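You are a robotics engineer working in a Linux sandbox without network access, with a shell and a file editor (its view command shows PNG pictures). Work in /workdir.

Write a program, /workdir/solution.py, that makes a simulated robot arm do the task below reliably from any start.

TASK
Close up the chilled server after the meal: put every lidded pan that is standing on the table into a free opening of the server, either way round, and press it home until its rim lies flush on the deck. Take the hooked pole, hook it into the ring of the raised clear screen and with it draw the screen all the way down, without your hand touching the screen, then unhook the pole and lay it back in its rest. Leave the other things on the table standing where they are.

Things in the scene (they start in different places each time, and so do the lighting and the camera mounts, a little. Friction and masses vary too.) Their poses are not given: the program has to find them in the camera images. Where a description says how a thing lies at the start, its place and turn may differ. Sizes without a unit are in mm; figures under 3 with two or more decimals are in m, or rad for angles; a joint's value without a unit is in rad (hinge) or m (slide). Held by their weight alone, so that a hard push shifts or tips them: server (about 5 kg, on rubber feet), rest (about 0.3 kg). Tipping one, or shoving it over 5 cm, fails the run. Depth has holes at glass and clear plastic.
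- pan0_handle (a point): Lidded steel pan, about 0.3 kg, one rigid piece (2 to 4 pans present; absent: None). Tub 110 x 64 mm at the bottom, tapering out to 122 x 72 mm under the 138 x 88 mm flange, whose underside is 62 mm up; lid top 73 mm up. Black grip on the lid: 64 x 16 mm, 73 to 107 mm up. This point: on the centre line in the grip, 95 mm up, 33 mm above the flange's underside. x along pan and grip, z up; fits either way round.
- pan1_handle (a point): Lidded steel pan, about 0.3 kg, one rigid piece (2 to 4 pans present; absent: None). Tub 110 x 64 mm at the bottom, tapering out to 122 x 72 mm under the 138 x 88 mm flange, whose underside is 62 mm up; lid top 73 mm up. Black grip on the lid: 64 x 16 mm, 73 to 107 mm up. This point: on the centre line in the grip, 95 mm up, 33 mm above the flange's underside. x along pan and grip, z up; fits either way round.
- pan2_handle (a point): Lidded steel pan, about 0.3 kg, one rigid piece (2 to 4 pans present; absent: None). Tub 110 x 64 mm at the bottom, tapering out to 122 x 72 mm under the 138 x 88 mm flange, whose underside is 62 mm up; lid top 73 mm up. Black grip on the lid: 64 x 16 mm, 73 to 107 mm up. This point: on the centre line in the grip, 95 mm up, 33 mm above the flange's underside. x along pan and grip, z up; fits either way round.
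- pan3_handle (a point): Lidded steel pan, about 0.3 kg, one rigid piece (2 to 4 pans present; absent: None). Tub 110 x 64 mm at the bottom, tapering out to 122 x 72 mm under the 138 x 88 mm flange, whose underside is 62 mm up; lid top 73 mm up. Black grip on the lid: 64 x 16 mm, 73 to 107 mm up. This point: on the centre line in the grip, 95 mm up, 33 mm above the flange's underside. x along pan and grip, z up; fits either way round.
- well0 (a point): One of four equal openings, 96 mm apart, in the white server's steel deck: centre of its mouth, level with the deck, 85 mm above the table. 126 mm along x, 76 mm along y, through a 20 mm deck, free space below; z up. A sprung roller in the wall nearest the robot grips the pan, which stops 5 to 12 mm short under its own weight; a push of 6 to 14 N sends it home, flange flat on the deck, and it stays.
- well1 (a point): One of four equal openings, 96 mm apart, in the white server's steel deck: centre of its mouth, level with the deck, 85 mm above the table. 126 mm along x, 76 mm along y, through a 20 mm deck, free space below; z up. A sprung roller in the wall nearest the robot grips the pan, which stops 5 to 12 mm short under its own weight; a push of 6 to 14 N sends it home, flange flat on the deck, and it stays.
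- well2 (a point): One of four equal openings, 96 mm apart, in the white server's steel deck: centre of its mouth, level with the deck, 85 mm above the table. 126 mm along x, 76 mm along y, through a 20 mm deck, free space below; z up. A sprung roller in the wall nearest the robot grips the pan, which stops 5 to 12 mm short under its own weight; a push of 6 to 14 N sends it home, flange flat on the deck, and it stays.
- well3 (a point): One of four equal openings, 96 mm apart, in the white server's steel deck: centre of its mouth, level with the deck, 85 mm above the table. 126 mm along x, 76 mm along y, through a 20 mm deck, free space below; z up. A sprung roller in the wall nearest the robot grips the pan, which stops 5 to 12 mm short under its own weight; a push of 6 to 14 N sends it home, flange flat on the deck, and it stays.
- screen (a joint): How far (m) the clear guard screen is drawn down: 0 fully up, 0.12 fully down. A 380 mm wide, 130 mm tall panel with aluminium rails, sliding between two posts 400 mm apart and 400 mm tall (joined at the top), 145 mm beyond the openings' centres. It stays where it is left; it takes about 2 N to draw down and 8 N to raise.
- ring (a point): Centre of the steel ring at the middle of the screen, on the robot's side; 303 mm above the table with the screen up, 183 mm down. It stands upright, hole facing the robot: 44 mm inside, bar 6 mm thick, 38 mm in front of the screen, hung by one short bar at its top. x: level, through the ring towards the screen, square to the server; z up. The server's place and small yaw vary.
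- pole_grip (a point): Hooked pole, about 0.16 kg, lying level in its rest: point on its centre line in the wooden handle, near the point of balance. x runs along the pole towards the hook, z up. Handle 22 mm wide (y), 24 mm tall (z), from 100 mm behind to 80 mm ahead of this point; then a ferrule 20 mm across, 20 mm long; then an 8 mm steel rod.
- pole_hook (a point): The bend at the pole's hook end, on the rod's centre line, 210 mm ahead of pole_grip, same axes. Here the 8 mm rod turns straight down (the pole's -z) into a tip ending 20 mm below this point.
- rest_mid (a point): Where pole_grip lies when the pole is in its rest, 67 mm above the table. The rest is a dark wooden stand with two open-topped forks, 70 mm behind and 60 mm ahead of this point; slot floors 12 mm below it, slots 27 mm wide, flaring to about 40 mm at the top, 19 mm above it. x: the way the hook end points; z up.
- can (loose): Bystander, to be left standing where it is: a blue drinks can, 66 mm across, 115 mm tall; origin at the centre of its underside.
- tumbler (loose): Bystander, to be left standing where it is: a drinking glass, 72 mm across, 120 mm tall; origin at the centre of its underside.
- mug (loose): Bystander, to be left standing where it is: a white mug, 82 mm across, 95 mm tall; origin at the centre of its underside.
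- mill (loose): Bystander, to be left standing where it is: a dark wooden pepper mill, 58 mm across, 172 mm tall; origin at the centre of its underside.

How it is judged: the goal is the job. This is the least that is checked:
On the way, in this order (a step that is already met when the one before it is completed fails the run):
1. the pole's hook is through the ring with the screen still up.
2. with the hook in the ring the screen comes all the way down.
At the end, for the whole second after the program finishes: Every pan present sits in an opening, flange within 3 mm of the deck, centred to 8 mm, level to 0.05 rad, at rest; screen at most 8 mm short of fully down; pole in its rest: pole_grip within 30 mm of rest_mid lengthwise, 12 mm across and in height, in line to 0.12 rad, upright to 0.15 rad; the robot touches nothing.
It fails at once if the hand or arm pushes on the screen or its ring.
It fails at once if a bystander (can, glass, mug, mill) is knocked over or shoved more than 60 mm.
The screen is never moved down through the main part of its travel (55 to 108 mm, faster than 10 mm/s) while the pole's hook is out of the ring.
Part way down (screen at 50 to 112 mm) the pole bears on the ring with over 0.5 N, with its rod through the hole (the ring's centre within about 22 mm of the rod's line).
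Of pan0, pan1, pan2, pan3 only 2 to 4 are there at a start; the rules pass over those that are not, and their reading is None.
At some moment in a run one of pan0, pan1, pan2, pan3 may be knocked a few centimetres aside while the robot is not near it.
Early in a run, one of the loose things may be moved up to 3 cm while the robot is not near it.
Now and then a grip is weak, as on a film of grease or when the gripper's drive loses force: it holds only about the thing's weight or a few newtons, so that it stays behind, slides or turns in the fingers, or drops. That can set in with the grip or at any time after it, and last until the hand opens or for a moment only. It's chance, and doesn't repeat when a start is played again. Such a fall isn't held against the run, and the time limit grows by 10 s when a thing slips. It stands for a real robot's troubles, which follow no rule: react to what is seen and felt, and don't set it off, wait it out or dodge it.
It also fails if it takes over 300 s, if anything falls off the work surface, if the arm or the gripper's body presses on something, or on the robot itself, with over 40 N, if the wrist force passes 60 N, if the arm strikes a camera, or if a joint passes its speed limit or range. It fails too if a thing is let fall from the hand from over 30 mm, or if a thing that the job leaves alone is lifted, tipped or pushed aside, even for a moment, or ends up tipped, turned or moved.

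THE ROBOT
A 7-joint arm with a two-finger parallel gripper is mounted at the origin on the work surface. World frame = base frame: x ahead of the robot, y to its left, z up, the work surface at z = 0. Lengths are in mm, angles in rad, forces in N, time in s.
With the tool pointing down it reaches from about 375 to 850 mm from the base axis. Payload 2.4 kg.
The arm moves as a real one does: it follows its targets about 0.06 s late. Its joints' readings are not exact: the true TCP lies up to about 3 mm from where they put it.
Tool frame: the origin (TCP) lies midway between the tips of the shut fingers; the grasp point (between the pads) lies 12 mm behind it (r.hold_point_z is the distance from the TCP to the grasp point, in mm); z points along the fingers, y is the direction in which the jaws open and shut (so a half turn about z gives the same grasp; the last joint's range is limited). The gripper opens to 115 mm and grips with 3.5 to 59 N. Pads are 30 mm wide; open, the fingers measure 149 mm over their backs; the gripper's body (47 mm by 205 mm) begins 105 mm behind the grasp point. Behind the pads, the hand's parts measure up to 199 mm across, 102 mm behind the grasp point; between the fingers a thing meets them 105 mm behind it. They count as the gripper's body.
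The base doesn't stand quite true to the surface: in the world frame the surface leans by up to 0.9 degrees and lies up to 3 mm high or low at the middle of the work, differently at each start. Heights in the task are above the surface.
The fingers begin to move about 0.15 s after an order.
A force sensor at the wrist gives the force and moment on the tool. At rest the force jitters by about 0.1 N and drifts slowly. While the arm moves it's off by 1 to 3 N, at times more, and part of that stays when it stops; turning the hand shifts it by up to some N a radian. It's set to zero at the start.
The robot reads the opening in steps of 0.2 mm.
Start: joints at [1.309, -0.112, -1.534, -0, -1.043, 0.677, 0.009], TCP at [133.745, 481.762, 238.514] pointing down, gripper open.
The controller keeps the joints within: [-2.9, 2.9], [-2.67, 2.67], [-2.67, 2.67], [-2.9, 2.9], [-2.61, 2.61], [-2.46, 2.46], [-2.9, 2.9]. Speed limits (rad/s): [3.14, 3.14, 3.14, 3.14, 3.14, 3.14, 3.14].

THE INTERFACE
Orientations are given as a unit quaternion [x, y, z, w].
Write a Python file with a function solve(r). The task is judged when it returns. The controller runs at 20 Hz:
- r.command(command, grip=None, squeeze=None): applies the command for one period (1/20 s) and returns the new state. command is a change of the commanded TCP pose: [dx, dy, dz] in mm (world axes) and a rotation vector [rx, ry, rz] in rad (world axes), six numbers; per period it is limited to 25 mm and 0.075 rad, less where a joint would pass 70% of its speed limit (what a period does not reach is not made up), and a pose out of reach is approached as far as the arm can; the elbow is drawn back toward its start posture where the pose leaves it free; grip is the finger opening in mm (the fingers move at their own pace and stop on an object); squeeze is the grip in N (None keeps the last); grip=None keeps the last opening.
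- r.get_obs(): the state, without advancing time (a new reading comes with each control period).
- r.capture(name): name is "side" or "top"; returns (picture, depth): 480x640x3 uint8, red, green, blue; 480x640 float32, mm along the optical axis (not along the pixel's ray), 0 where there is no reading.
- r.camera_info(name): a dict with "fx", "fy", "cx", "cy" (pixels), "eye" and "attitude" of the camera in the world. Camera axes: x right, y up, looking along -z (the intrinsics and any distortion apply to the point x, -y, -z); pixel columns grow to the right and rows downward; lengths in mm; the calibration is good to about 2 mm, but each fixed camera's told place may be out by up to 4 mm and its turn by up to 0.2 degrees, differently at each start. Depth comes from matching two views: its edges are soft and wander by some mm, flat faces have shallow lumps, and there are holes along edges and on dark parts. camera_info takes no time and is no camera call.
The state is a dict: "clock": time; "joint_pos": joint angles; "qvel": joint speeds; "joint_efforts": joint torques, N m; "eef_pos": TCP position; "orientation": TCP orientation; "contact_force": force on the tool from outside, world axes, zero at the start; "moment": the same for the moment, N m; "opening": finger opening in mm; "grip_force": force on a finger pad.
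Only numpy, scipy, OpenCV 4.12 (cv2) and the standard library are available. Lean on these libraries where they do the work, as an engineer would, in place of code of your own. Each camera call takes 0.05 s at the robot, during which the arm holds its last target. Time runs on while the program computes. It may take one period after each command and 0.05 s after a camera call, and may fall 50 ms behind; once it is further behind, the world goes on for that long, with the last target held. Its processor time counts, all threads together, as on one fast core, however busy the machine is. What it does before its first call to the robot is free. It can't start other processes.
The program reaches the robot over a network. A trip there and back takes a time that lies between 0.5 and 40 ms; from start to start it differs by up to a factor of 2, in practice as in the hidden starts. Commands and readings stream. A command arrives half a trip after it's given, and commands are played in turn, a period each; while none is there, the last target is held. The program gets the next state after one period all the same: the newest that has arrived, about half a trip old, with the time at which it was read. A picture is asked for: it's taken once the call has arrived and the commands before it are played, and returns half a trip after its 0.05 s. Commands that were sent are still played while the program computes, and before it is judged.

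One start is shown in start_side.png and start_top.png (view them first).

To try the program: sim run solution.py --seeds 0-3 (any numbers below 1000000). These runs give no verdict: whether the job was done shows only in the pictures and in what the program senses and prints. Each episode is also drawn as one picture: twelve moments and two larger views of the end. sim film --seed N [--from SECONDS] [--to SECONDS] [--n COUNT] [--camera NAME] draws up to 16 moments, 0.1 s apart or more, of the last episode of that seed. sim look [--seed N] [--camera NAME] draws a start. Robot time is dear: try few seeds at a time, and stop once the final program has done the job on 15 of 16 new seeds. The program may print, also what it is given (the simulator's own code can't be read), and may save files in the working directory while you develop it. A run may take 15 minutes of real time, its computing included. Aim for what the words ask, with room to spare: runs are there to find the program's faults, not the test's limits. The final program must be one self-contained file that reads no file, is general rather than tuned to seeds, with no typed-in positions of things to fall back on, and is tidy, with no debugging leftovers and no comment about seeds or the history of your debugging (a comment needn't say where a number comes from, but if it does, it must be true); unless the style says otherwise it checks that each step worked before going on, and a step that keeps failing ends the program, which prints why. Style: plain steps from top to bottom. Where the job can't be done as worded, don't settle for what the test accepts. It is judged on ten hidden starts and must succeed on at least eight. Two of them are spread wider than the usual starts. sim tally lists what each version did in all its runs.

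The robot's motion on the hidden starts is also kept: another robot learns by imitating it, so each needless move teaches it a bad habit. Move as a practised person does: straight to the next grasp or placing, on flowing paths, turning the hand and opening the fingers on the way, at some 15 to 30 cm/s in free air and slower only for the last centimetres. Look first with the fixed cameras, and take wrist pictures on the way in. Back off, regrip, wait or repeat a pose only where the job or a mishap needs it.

View /workdir/start_side.png

View /workdir/start_top.png

```bash
cd /workdir; ls -la; sim --help; sim run --help; sim look --help; sim film --help; nproc; python3 -c "import numpy,scipy,cv2;print(numpy.__version__,scipy.__version__,cv2.__version__)"; pip list 2>/dev/null
```

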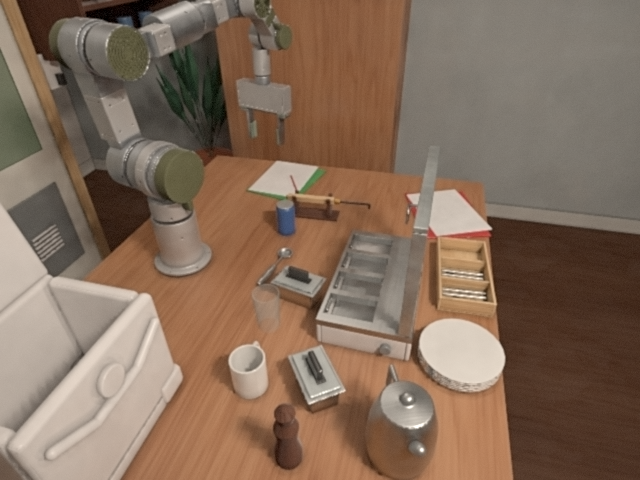

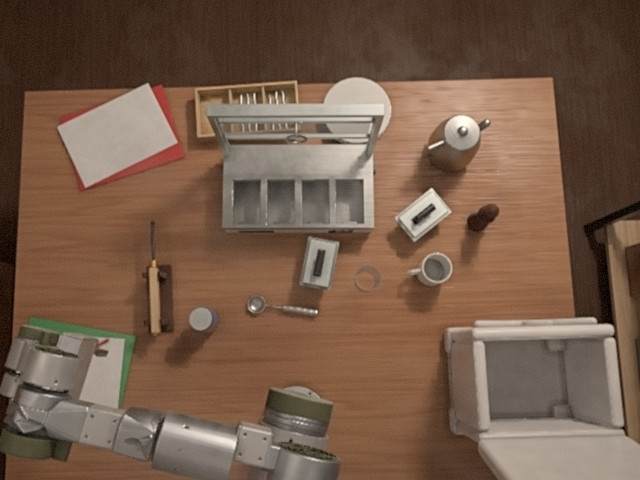

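```text
total 824
drwxr-xr-x  3 agent agent   4096 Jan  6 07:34 .
drwxr-xr-x 23 root  root    4096 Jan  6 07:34 ..
drwxr-xr-x  2 agent agent   4096 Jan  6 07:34 pics
-rw-r--r--  1 agent agent 404656 Jan  1  1970 start_side.png
-rw-r--r--  1 agent agent 425383 Jan  1  1970 start_top.png
usage: sim [-h] {run,look,film,tally} ...

positional arguments:
  {run,look,film,tally}

options:
  -h, --help            show this help message and exit
usage: sim run [-h] [--seeds SEEDS] [--film] program

positional arguments:
  program

options:
  -h, --help     show this help message and exit
  --seeds SEEDS
  --film
usage: sim look [-h] [--seed SEED] [--camera CAMERA]

options:
  -h, --help       show this help message and exit
  --seed SEED
  --camera CAMERA
usage: sim film [-h] [--seed SEED] [--from START] [--to STOP] [--n N]
                [--camera CAMERA]

options:
  -h, --help       show this help message and exit
  --seed SEED
  --from START
  --to STOP
  --n N
  --camera CAMERA
4
2.3.5 1.16.1 4.12.0
```

```bash
cd /workdir; mkdir -p data; cat > grab.py <<'E'
import numpy as np, pickle, time, os
def solve(r):
    d={}
    d['obs']=r.get_obs()
    for n in ('top','side'):
        d[n]=[r.capture(n) for i in range(3)]
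        d[n+'_info']=r.camera_info(n)
    k=len(os.listdir('/workdir/data'))
    print(d['obs'],d['top_info'],d['side_info'],r.hold_point_z,[a for a in dir(r) if a[0]!='_'], r.get_obs()['clock'])
    pickle.dump(d,open('/workdir/data/%d.pkl'%int(time.time()*1000),'wb'))
E
time sim run grab.py --seeds 0-1; ls -la data pics; sim tally
```

```text
seed 0: ran (1.72 s)
  peaks (forces smoothed over 0.04 s; joint_speed as a share of its limit): {'wrist_N': 0.14, 'joint_speed': 0.0}
  printed:
    {'clock': 0.0, 'joint_pos': array([ 1.30875634e+00, -1.06217399e-01, -1.53371443e+00,  1.42623347e-03,
           -1.04555649e+00,  6.76820843e-01,  8.80424757e-03]), 'qvel': array([-0.00534469, -0.001125  , -0.00198366, -0.00142365,  0.00202815,
            0.005031  ,  0.00044766]), 'joint_efforts': array([-3.49954553e-02, -3.48943045e+01,  4.84921578e+01, -1.74033674e+00,
            2.79050382e+00,  1.03714878e-01,  2.81325989e-02]), 'eef_pos': array([132.65762215, 480.27157077, 235.37602558]), 'orientation': array([-0.6052454 ,  0.79602787, -0.00197706, -0.00370613]), 'contact_force': array([0., 0., 0.]), 'moment': array([-0.00161322, -0.00104349, -0.00242654]), 'grip_force': 0.0, 'opening': 115.36200000000001} {'fx': 622.132374174054, 'fy': 622.132374174054, 'cx': 306.409806022151, 'cy': 244.2362321908827, 'eye': array([ 192.59307729,  -75.44548289, 1780.71809743]), 'attitude': array([-0.06247194,  0.05753668,  0.70684689, -0.70224943])} {'fx': 423.2796369502499, 'fy': 423.2796369502499, 'cx': 314.4320029151666, 'cy': 242.54480790809004, 'eye': array([ 725.63620365, -967.84158509,  828.28497985]), 'attitude': array([0.46401488, 0.06138239, 0.12805357, 0.87437102])} 11.5 ['IKError', 'camera_info', 'capture', 'command', 'get_obs', 'hold_point_z'] 0.4167
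seed 1: ran (1.72 s)
  peaks (forces smoothed over 0.04 s; joint_speed as a share of its limit): {'wrist_N': 0.15, 'joint_speed': 0.0}
  printed:
    {'clock': 0.0, 'joint_pos': array([ 1.30887416e+00, -1.06329744e-01, -1.53373867e+00,  1.47464467e-03,
           -1.04568899e+00,  6.76860170e-01,  8.80177279e-03]), 'qvel': array([-0.00520437,  0.00034469,  0.00503063,  0.00132629,  0.00294139,
            0.00197308,  0.00167975]), 'joint_efforts': array([-4.73850919e-01, -3.41663083e+01,  4.84883908e+01, -1.76540145e+00,
            2.88021369e+00,  8.19456701e-02,  2.76028243e-02]), 'eef_pos': array([132.55850296, 480.21843709, 235.40785906]), 'orientation': array([-0.60529606,  0.7959891 , -0.00198398, -0.00375376]), 'contact_force': array([0., 0., 0.]), 'moment': array([ 0.00239453, -0.00547858,  0.00162089]), 'grip_force': 0.0, 'opening': 115.36200000000001} {'fx': 622.132374174054, 'fy': 622.132374174054, 'cx': 306.409806022151, 'cy': 244.2362321908827, 'eye': array([ 198.61280098,  -49.59670676, 1804.6493369 ]), 'attitude': array([-0.05747129,  0.05723298,  0.71196156, -0.69751859])} {'fx': 423.2796369502499, 'fy': 423.2796369502499, 'cx': 314.4320029151666, 'cy': 242.54480790809004, 'eye': array([ 735.10055885, -945.3214115 ,  845.78479921]), 'attitude': array([0.45362459, 0.07613109, 0.10942071, 0.88116735])} 11.5 ['IKError', 'camera_info', 'capture', 'command', 'get_obs', 'hold_point_z'] 0.4167
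2 run
data:
total 25216
drwxr-xr-x 2 agent agent     4096 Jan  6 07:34 .
drwxr-xr-x 4 agent agent     4096 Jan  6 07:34 ..
-rw-r--r-- 1 agent agent 12904207 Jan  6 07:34 1799220868226.pkl
-rw-r--r-- 1 agent agent 12904207 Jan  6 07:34 1799220868327.pkl

pics:
total 8
drwxr-xr-x 2 agent agent 4096 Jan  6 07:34 .
drwxr-xr-x 4 agent agent 4096 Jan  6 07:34 ..
version 1, grab.py: 2 runs, on seeds 0-1; peak wrist force 0 N, highest fall 0 mm, largest shift of a thing to be left alone 0 mm
The program as it stands hasn't run.

real	0m5.860s
user	0m0.019s
sys	0m0.012s
```

```bash
cd /workdir; rm data/*; cat > grab.py <<'E'
import numpy as np, pickle, time, os
def solve(r):
    d={}
    d['obs']=r.get_obs()
    for n in ('top','side'):
        d[n]=[r.capture(n) for i in range(3)]
        d[n+'_info']=r.camera_info(n)
    pickle.dump(d,open('/workdir/data/new.pkl','wb'))
E
for s in 0 1 2 3 4 5 6 7 8 9 10 11; do sim run grab.py --seeds $s >/dev/null; mv data/new.pkl data/s$s.pkl; done; ls data pics
cat > mont.py <<'E'
import pickle,cv2,numpy as np
for n in ('top','side'):
  ims=[pickle.load(open(f'data/s{s}.pkl','rb'))[n][0][0][...,::-1] for s in range(12)]
  cv2.imwrite(f'pics/m_{n}.png',np.vstack([np.hstack(ims[i*3:i*3+3]) for i in range(4)]))
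E
python3 mont.py
```

View /workdir/pics/m_top.png

View /workdir/pics/m_side.png

```text
data:
s0.pkl
s1.pkl
s10.pkl
s11.pkl
s2.pkl
s3.pkl
s4.pkl
s5.pkl
s6.pkl
s7.pkl
s8.pkl
s9.pkl

pics:
```

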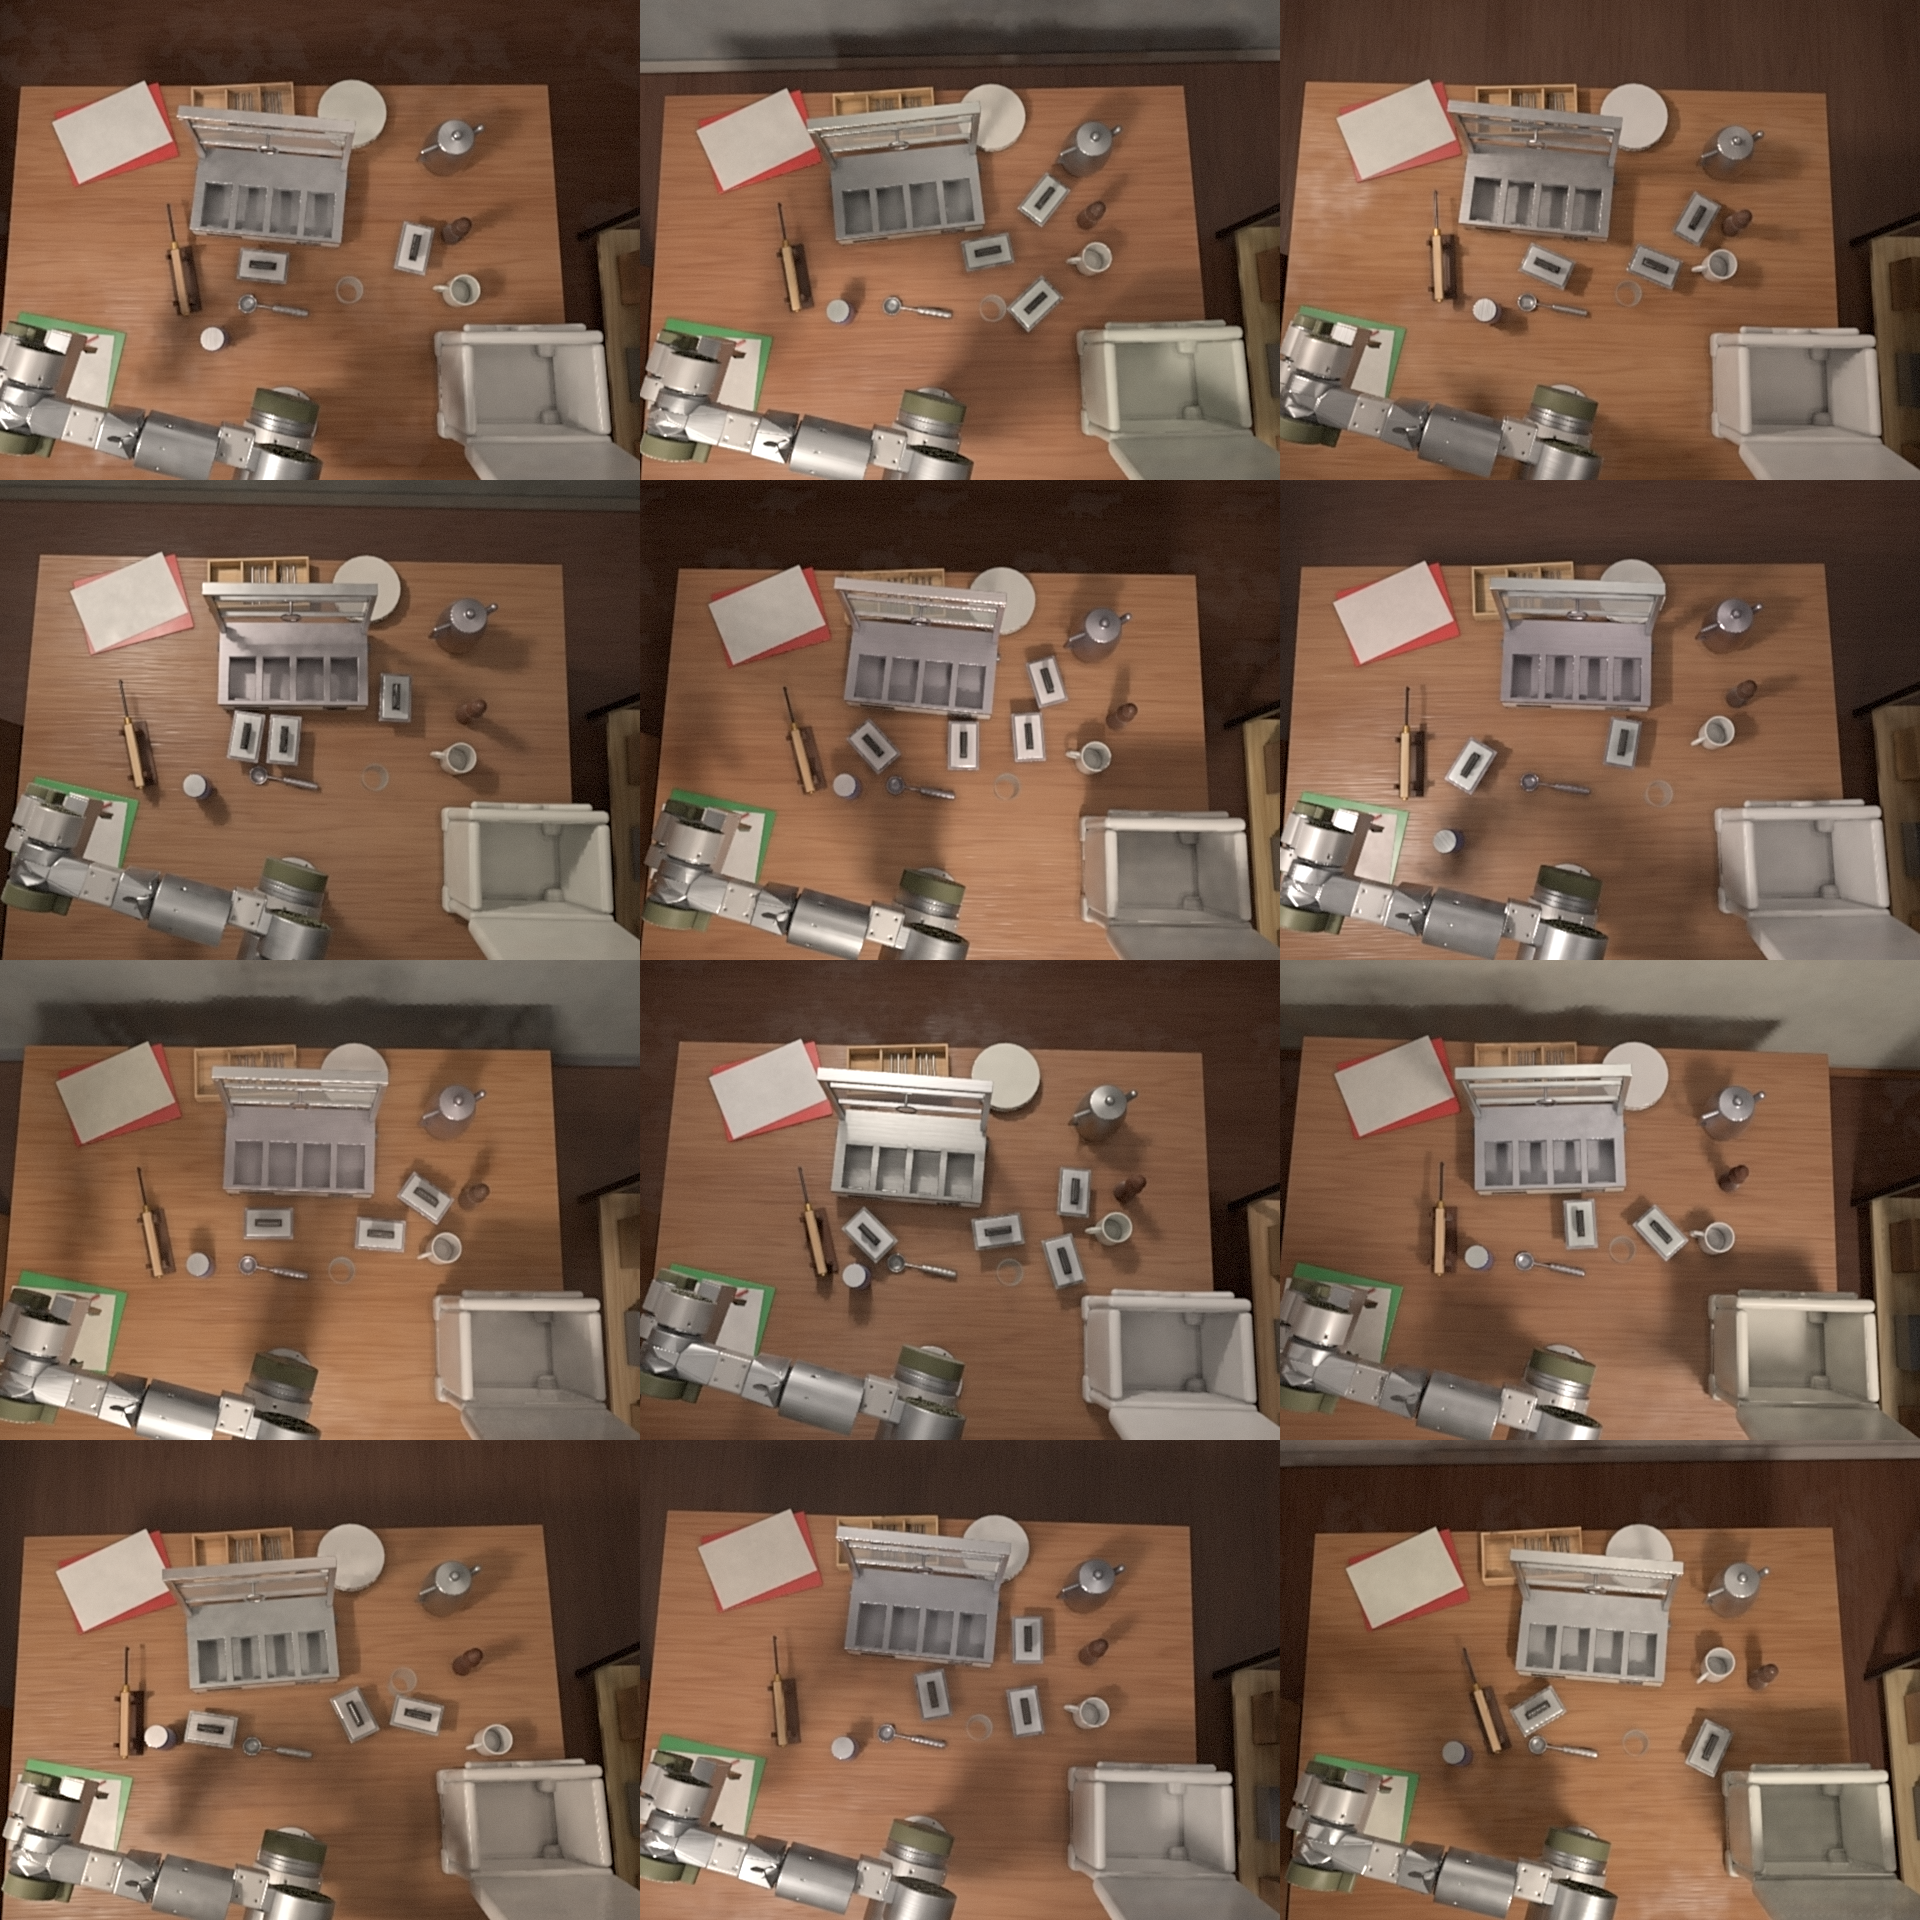

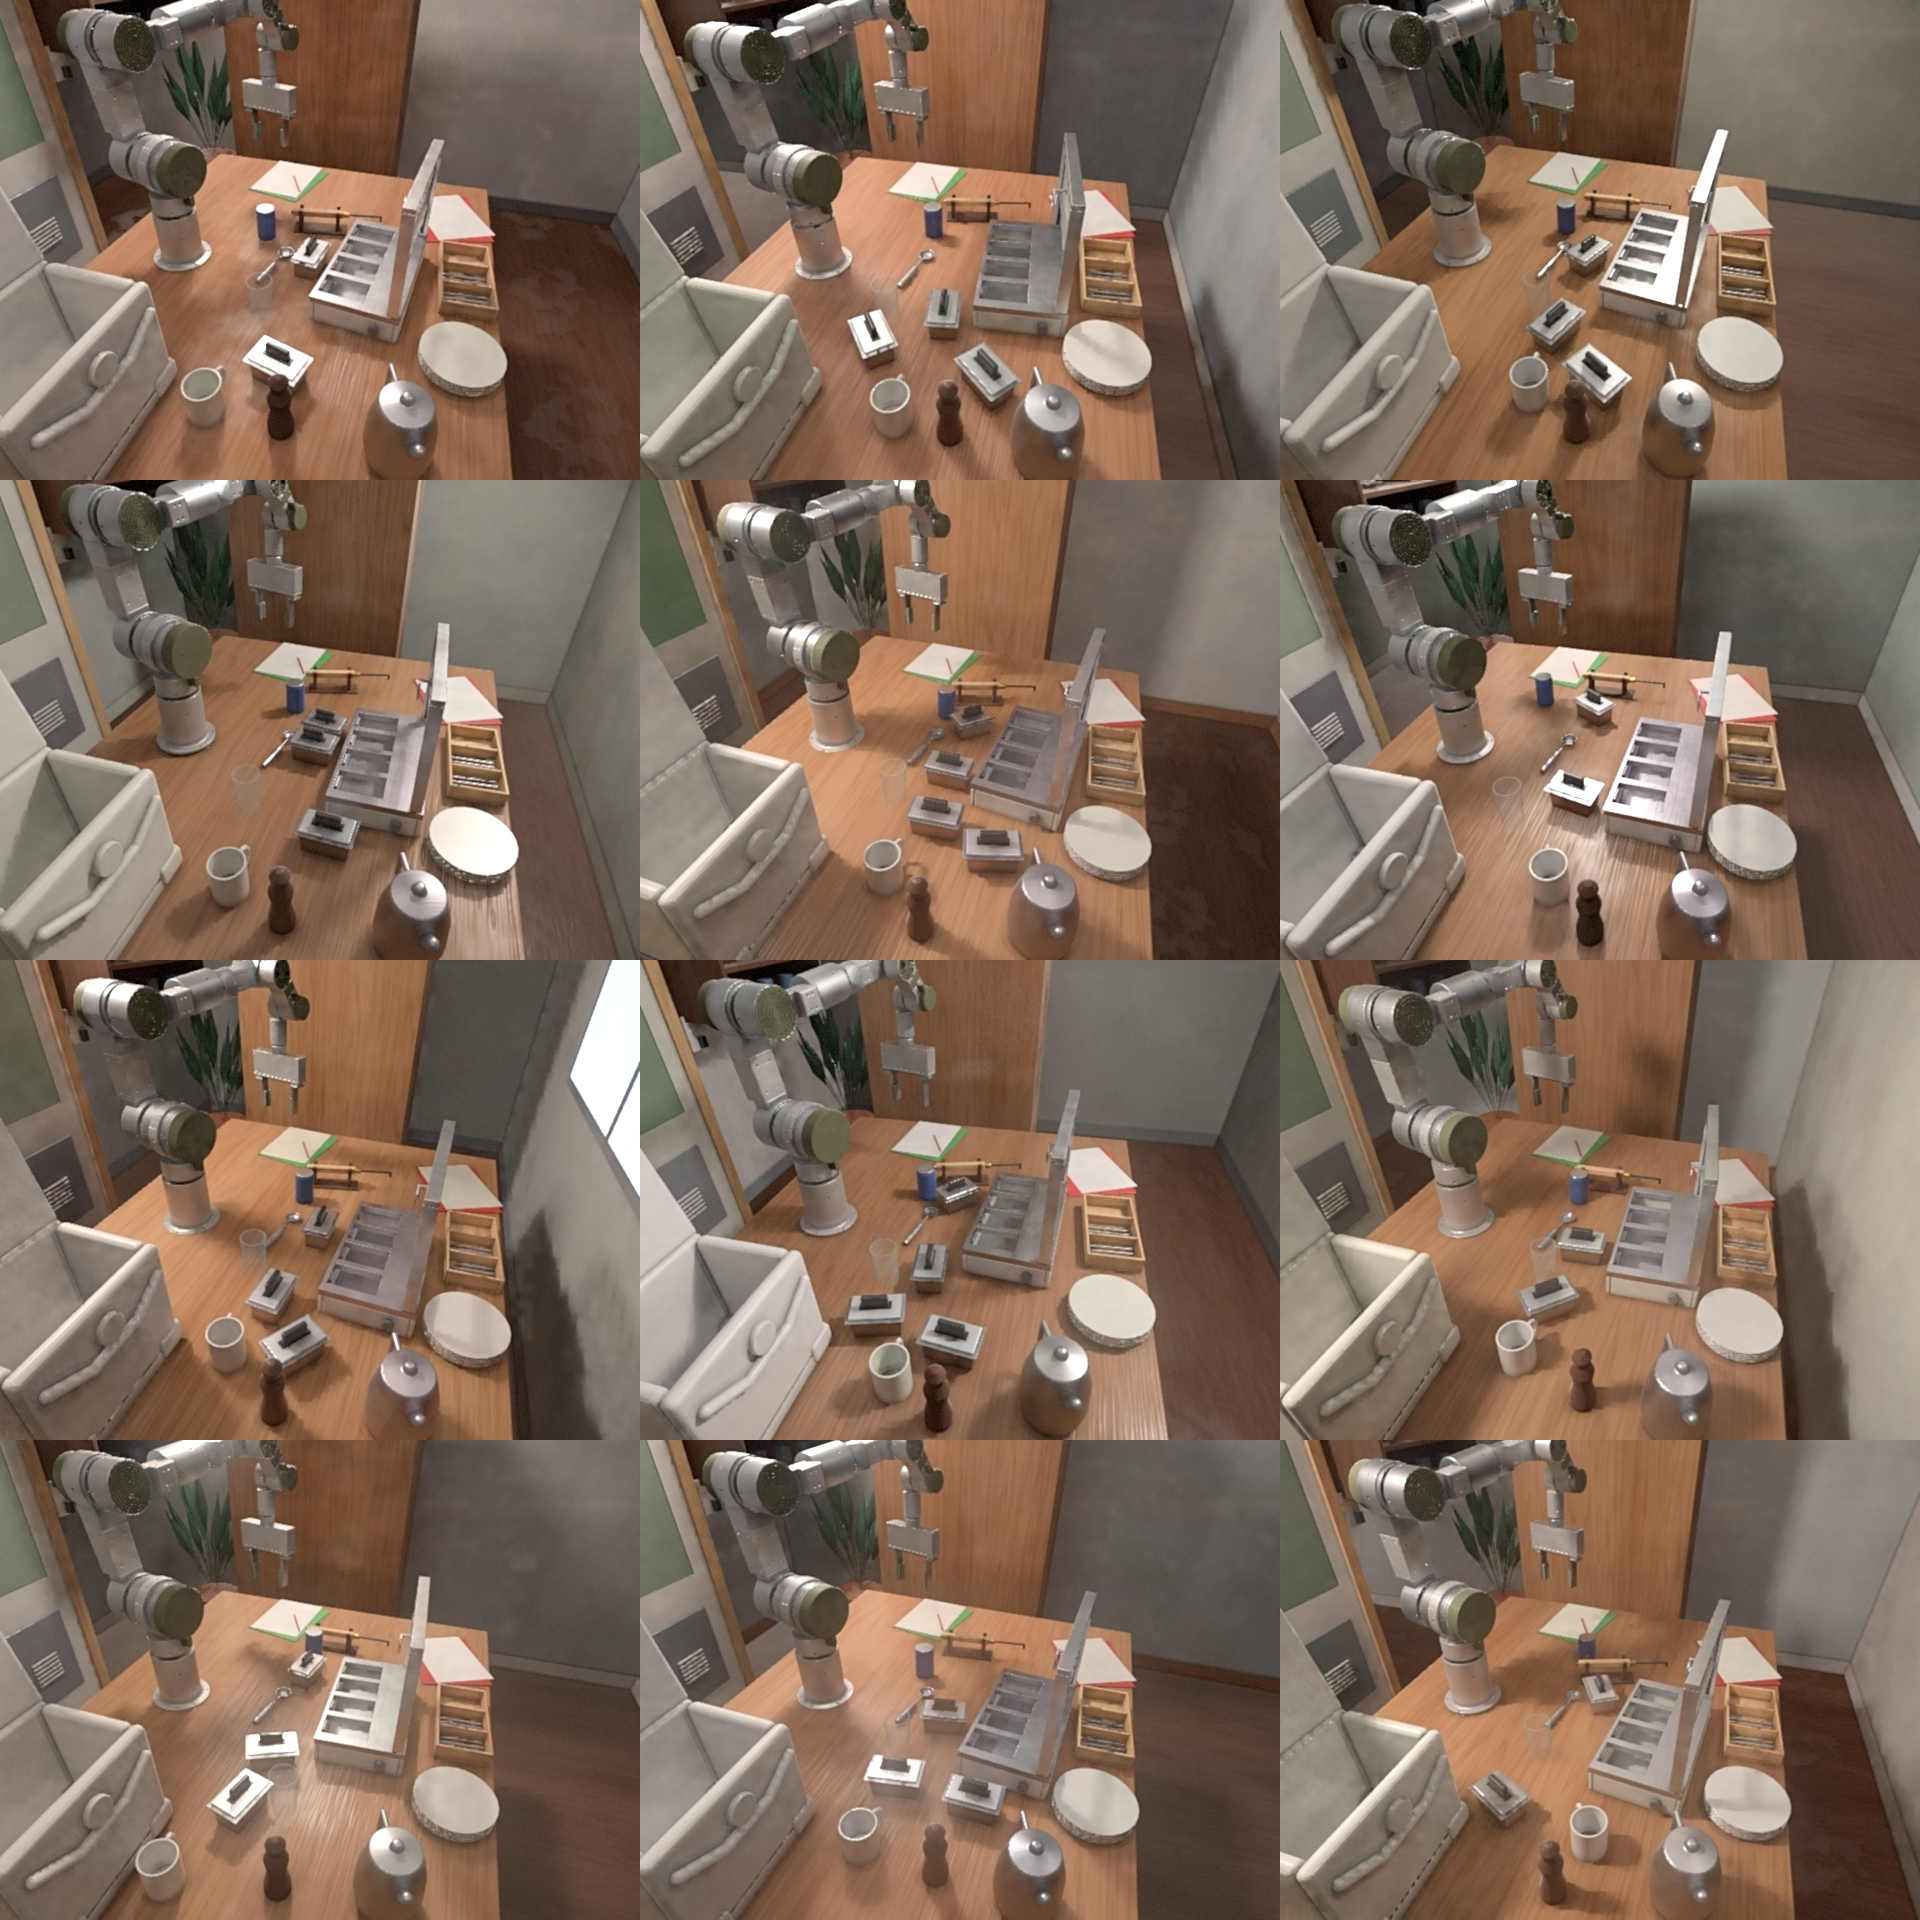

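```bash
cd /workdir; cat > util.py <<'E'
import pickle,cv2,numpy as np
from scipy.spatial.transform import Rotation as R
def load(s): return pickle.load(open(f'data/s{s}.pkl','rb'))
def cloud(dep,inf):
    v,u=np.mgrid[:480,:640]
    p=np.stack([(u-inf['cx'])/inf['fx']*dep,-(v-inf['cy'])/inf['fy']*dep,-dep],-1)
    return p@R.from_quat(inf['attitude']).as_matrix().T+inf['eye']
def col(z,lo,hi,ok):
    c=cv2.applyColorMap((np.clip((z-lo)/(hi-lo),0,1)*255).astype('u1'),cv2.COLORMAP_TURBO); c[~ok]=0; return c
E
cat > v.py <<'E'
from util import *
d=load(7)
out=[]
for n,(a,b,c,e) in (('top',(90,350,130,530)),('side',(130,390,130,530))):
    im,dep=d[n][0]; P=cloud(dep,d[n+'_info'])
    out.append(np.hstack([cv2.resize(x[a:b,c:e],None,fx=2.5,fy=2.5,interpolation=0) for x in (im[...,::-1],col(P[...,2],-10,130,dep>0))]))
    ok=(dep>0)&(d[n][1][1]>0)
    print(n,np.std((dep-d[n][1][1])[ok]),np.median(np.abs(dep-d[n][1][1])[ok]),np.std(im.astype(float)-d[n][1][0]))
cv2.imwrite('pics/v.png',np.vstack(out))
for s in range(12):
  d=load(s)
  for n in('top','side'):
    dep=d[n][0][1];P=cloud(dep,d[n+'_info']);Q=P[(dep>0)&(abs(P[...,2])<25)&(P[...,0]>150)&(P[...,0]<800)&(abs(P[...,1])<550)]
    k=np.ones(len(Q),bool);A=np.c_[Q[:,0]-500,Q[:,1],np.ones(len(Q))]
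    for t in (10,6,5,5):
        c=np.linalg.lstsq(A[k],Q[k,2],rcond=None)[0];e=Q[:,2]-A@c;k=abs(e)<t
    print(s,n,c.round(4),e[k].std().round(2),end=' | ')
  print()
E
python3 v.py
```

View /workdir/pics/v.png

```text
top 10.720171 5.621216 3.550549518444978
side 11.546794 3.949463 2.3133142710549874
0 top [4.0000e-04 1.0000e-02 1.7641e+00] 2.74 | 0 side [-1.7000e-03  1.2300e-02  1.8868e+00] 2.22 | 
1 top [-7.0000e-03  2.4000e-03 -5.1197e+00] 2.78 | 1 side [-1.4800e-02 -8.0000e-04 -1.3816e+00] 2.27 | 
2 top [0.0051 0.0116 4.9133] 2.76 | 2 side [0.0057 0.0136 2.7117] 2.28 | 
3 top [ 0.0174  0.0026 -1.6531] 2.76 | 3 side [ 1.5700e-02  3.4000e-03 -8.3299e+00] 2.25 | 
4 top [-6.4000e-03  1.0000e-04  1.8561e+00] 2.78 | 4 side [-9.8000e-03  1.1000e-03  7.7517e+00] 2.31 | 
5 top [0.0031 0.0132 1.843 ] 2.76 | 5 side [2.3000e-03 1.6700e-02 4.3241e+00] 2.31 | 
6 top [-8.8000e-03  3.0000e-03 -4.7169e+00] 2.76 | 6 side [-8.3000e-03  3.4000e-03  4.2361e+00] 2.3 | 
7 top [0.0138 0.0109 6.8547] 2.77 | 7 side [0.0065 0.0147 4.4372] 2.27 | 
8 top [-0.0038 -0.0022  2.0627] 2.75 | 8 side [-0.0062 -0.0021  0.5482] 2.27 | 
9 top [-6.8000e-03 -2.3000e-03 -2.6947e+00] 2.77 | 9 side [-1.1200e-02  1.0000e-03  1.8357e+00] 2.27 | 
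10 top [-0.0047  0.0099 -1.4872] 2.76 | 10 side [-0.0129  0.0094  8.0399] 2.34 | 
11 top [ 7.2000e-03 -4.3000e-03 -5.0854e+00] 2.76 | 11 side [ 0.0061 -0.002   1.2649] 2.27 |
```

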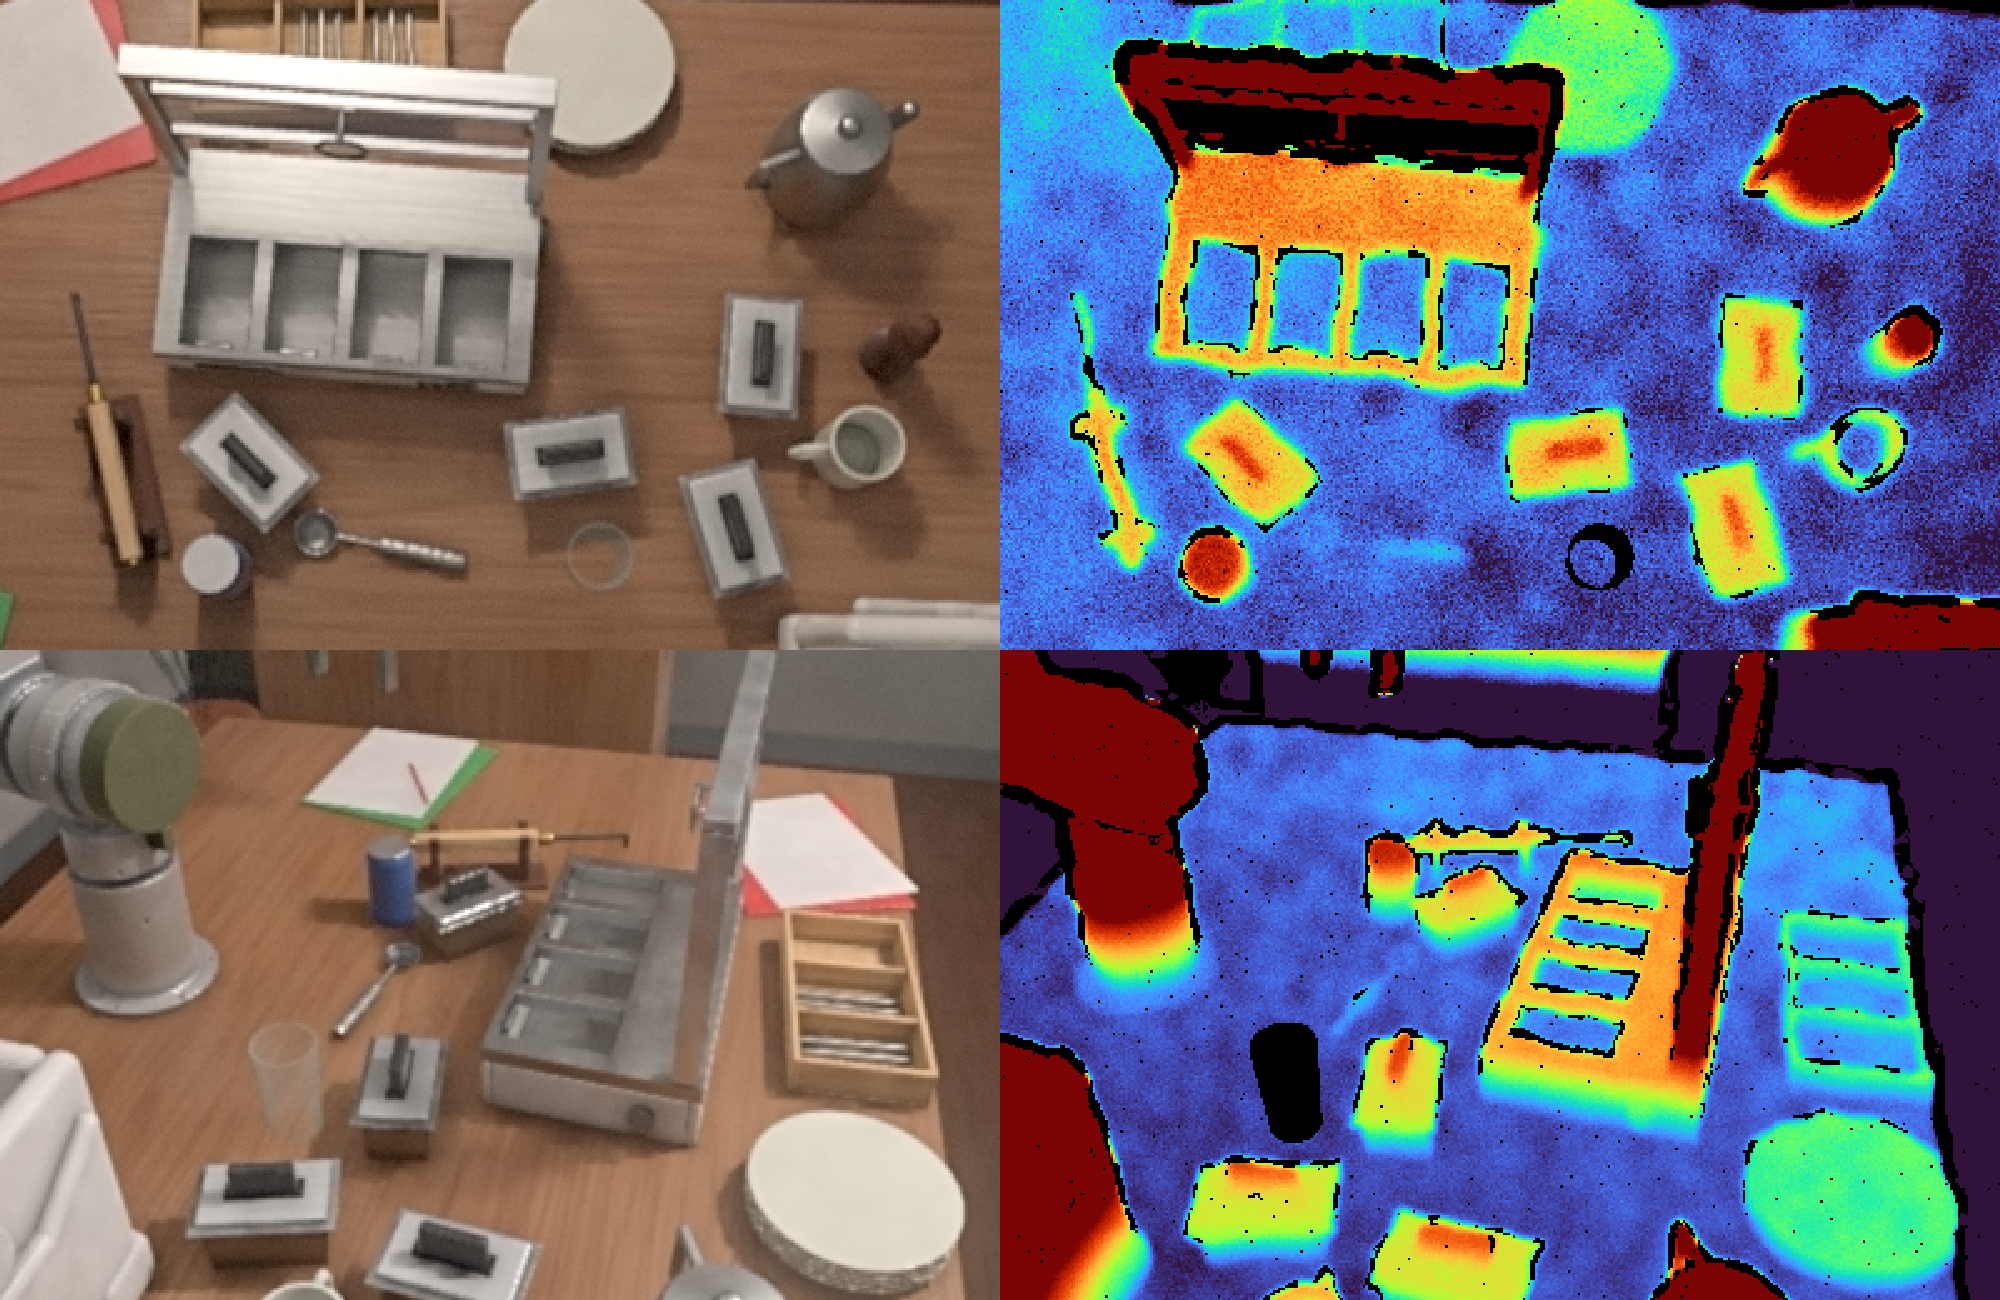

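```bash
cd /workdir; cat > v.py <<'E'
from util import *
def ortho(d,n,z,x0,x1,y0,y1,k=1.5):
    inf=d[n+'_info'];im=d[n][0][0]
    X,Y=np.meshgrid(np.arange(x1,x0,-1/k),np.arange(y1,y0,-1/k),indexing='ij')
    p=(np.stack([X,Y,0*X+z],-1)-inf['eye'])@R.from_quat(inf['attitude']).as_matrix()
    return cv2.remap(im,(inf['cx']+inf['fx']*p[...,0]/-p[...,2]).astype('f4'),(inf['cy']+inf['fy']*p[...,1]/p[...,2]).astype('f4'),cv2.INTER_CUBIC)[...,::-1]
rows=[]
for s in (3,6):
    d=load(s); rows.append(np.hstack([ortho(d,n,85,250,900,-400,400,1.25) for n in('top','side')]))
cv2.imwrite('pics/v.png',np.vstack(rows))
d=load(5);im,dep=d['top'][0];P=cloud(dep,d['top_info'])
a=cv2.resize(col(P[...,2],0,450,dep>0),None,fx=1.5,fy=1.5)
b=cv2.resize(load(9)['side'][0][0][120:300,280:520,::-1],None,fx=4,fy=4,interpolation=cv2.INTER_CUBIC)
cv2.imwrite('pics/w.png',np.hstack([a,b]))
print(P[125:145,445:465,2].max(),np.median(P[325:335,460:580,2]),P[325,470],P[400,445])
E
python3 v.py
```

View /workdir/pics/v.png

View /workdir/pics/w.png

```text
1790.6734478078488 274.18939205431786 [ 238.34666065 -463.49481108  242.89516808] [  45.06458888 -429.18380225   71.40196541]
```

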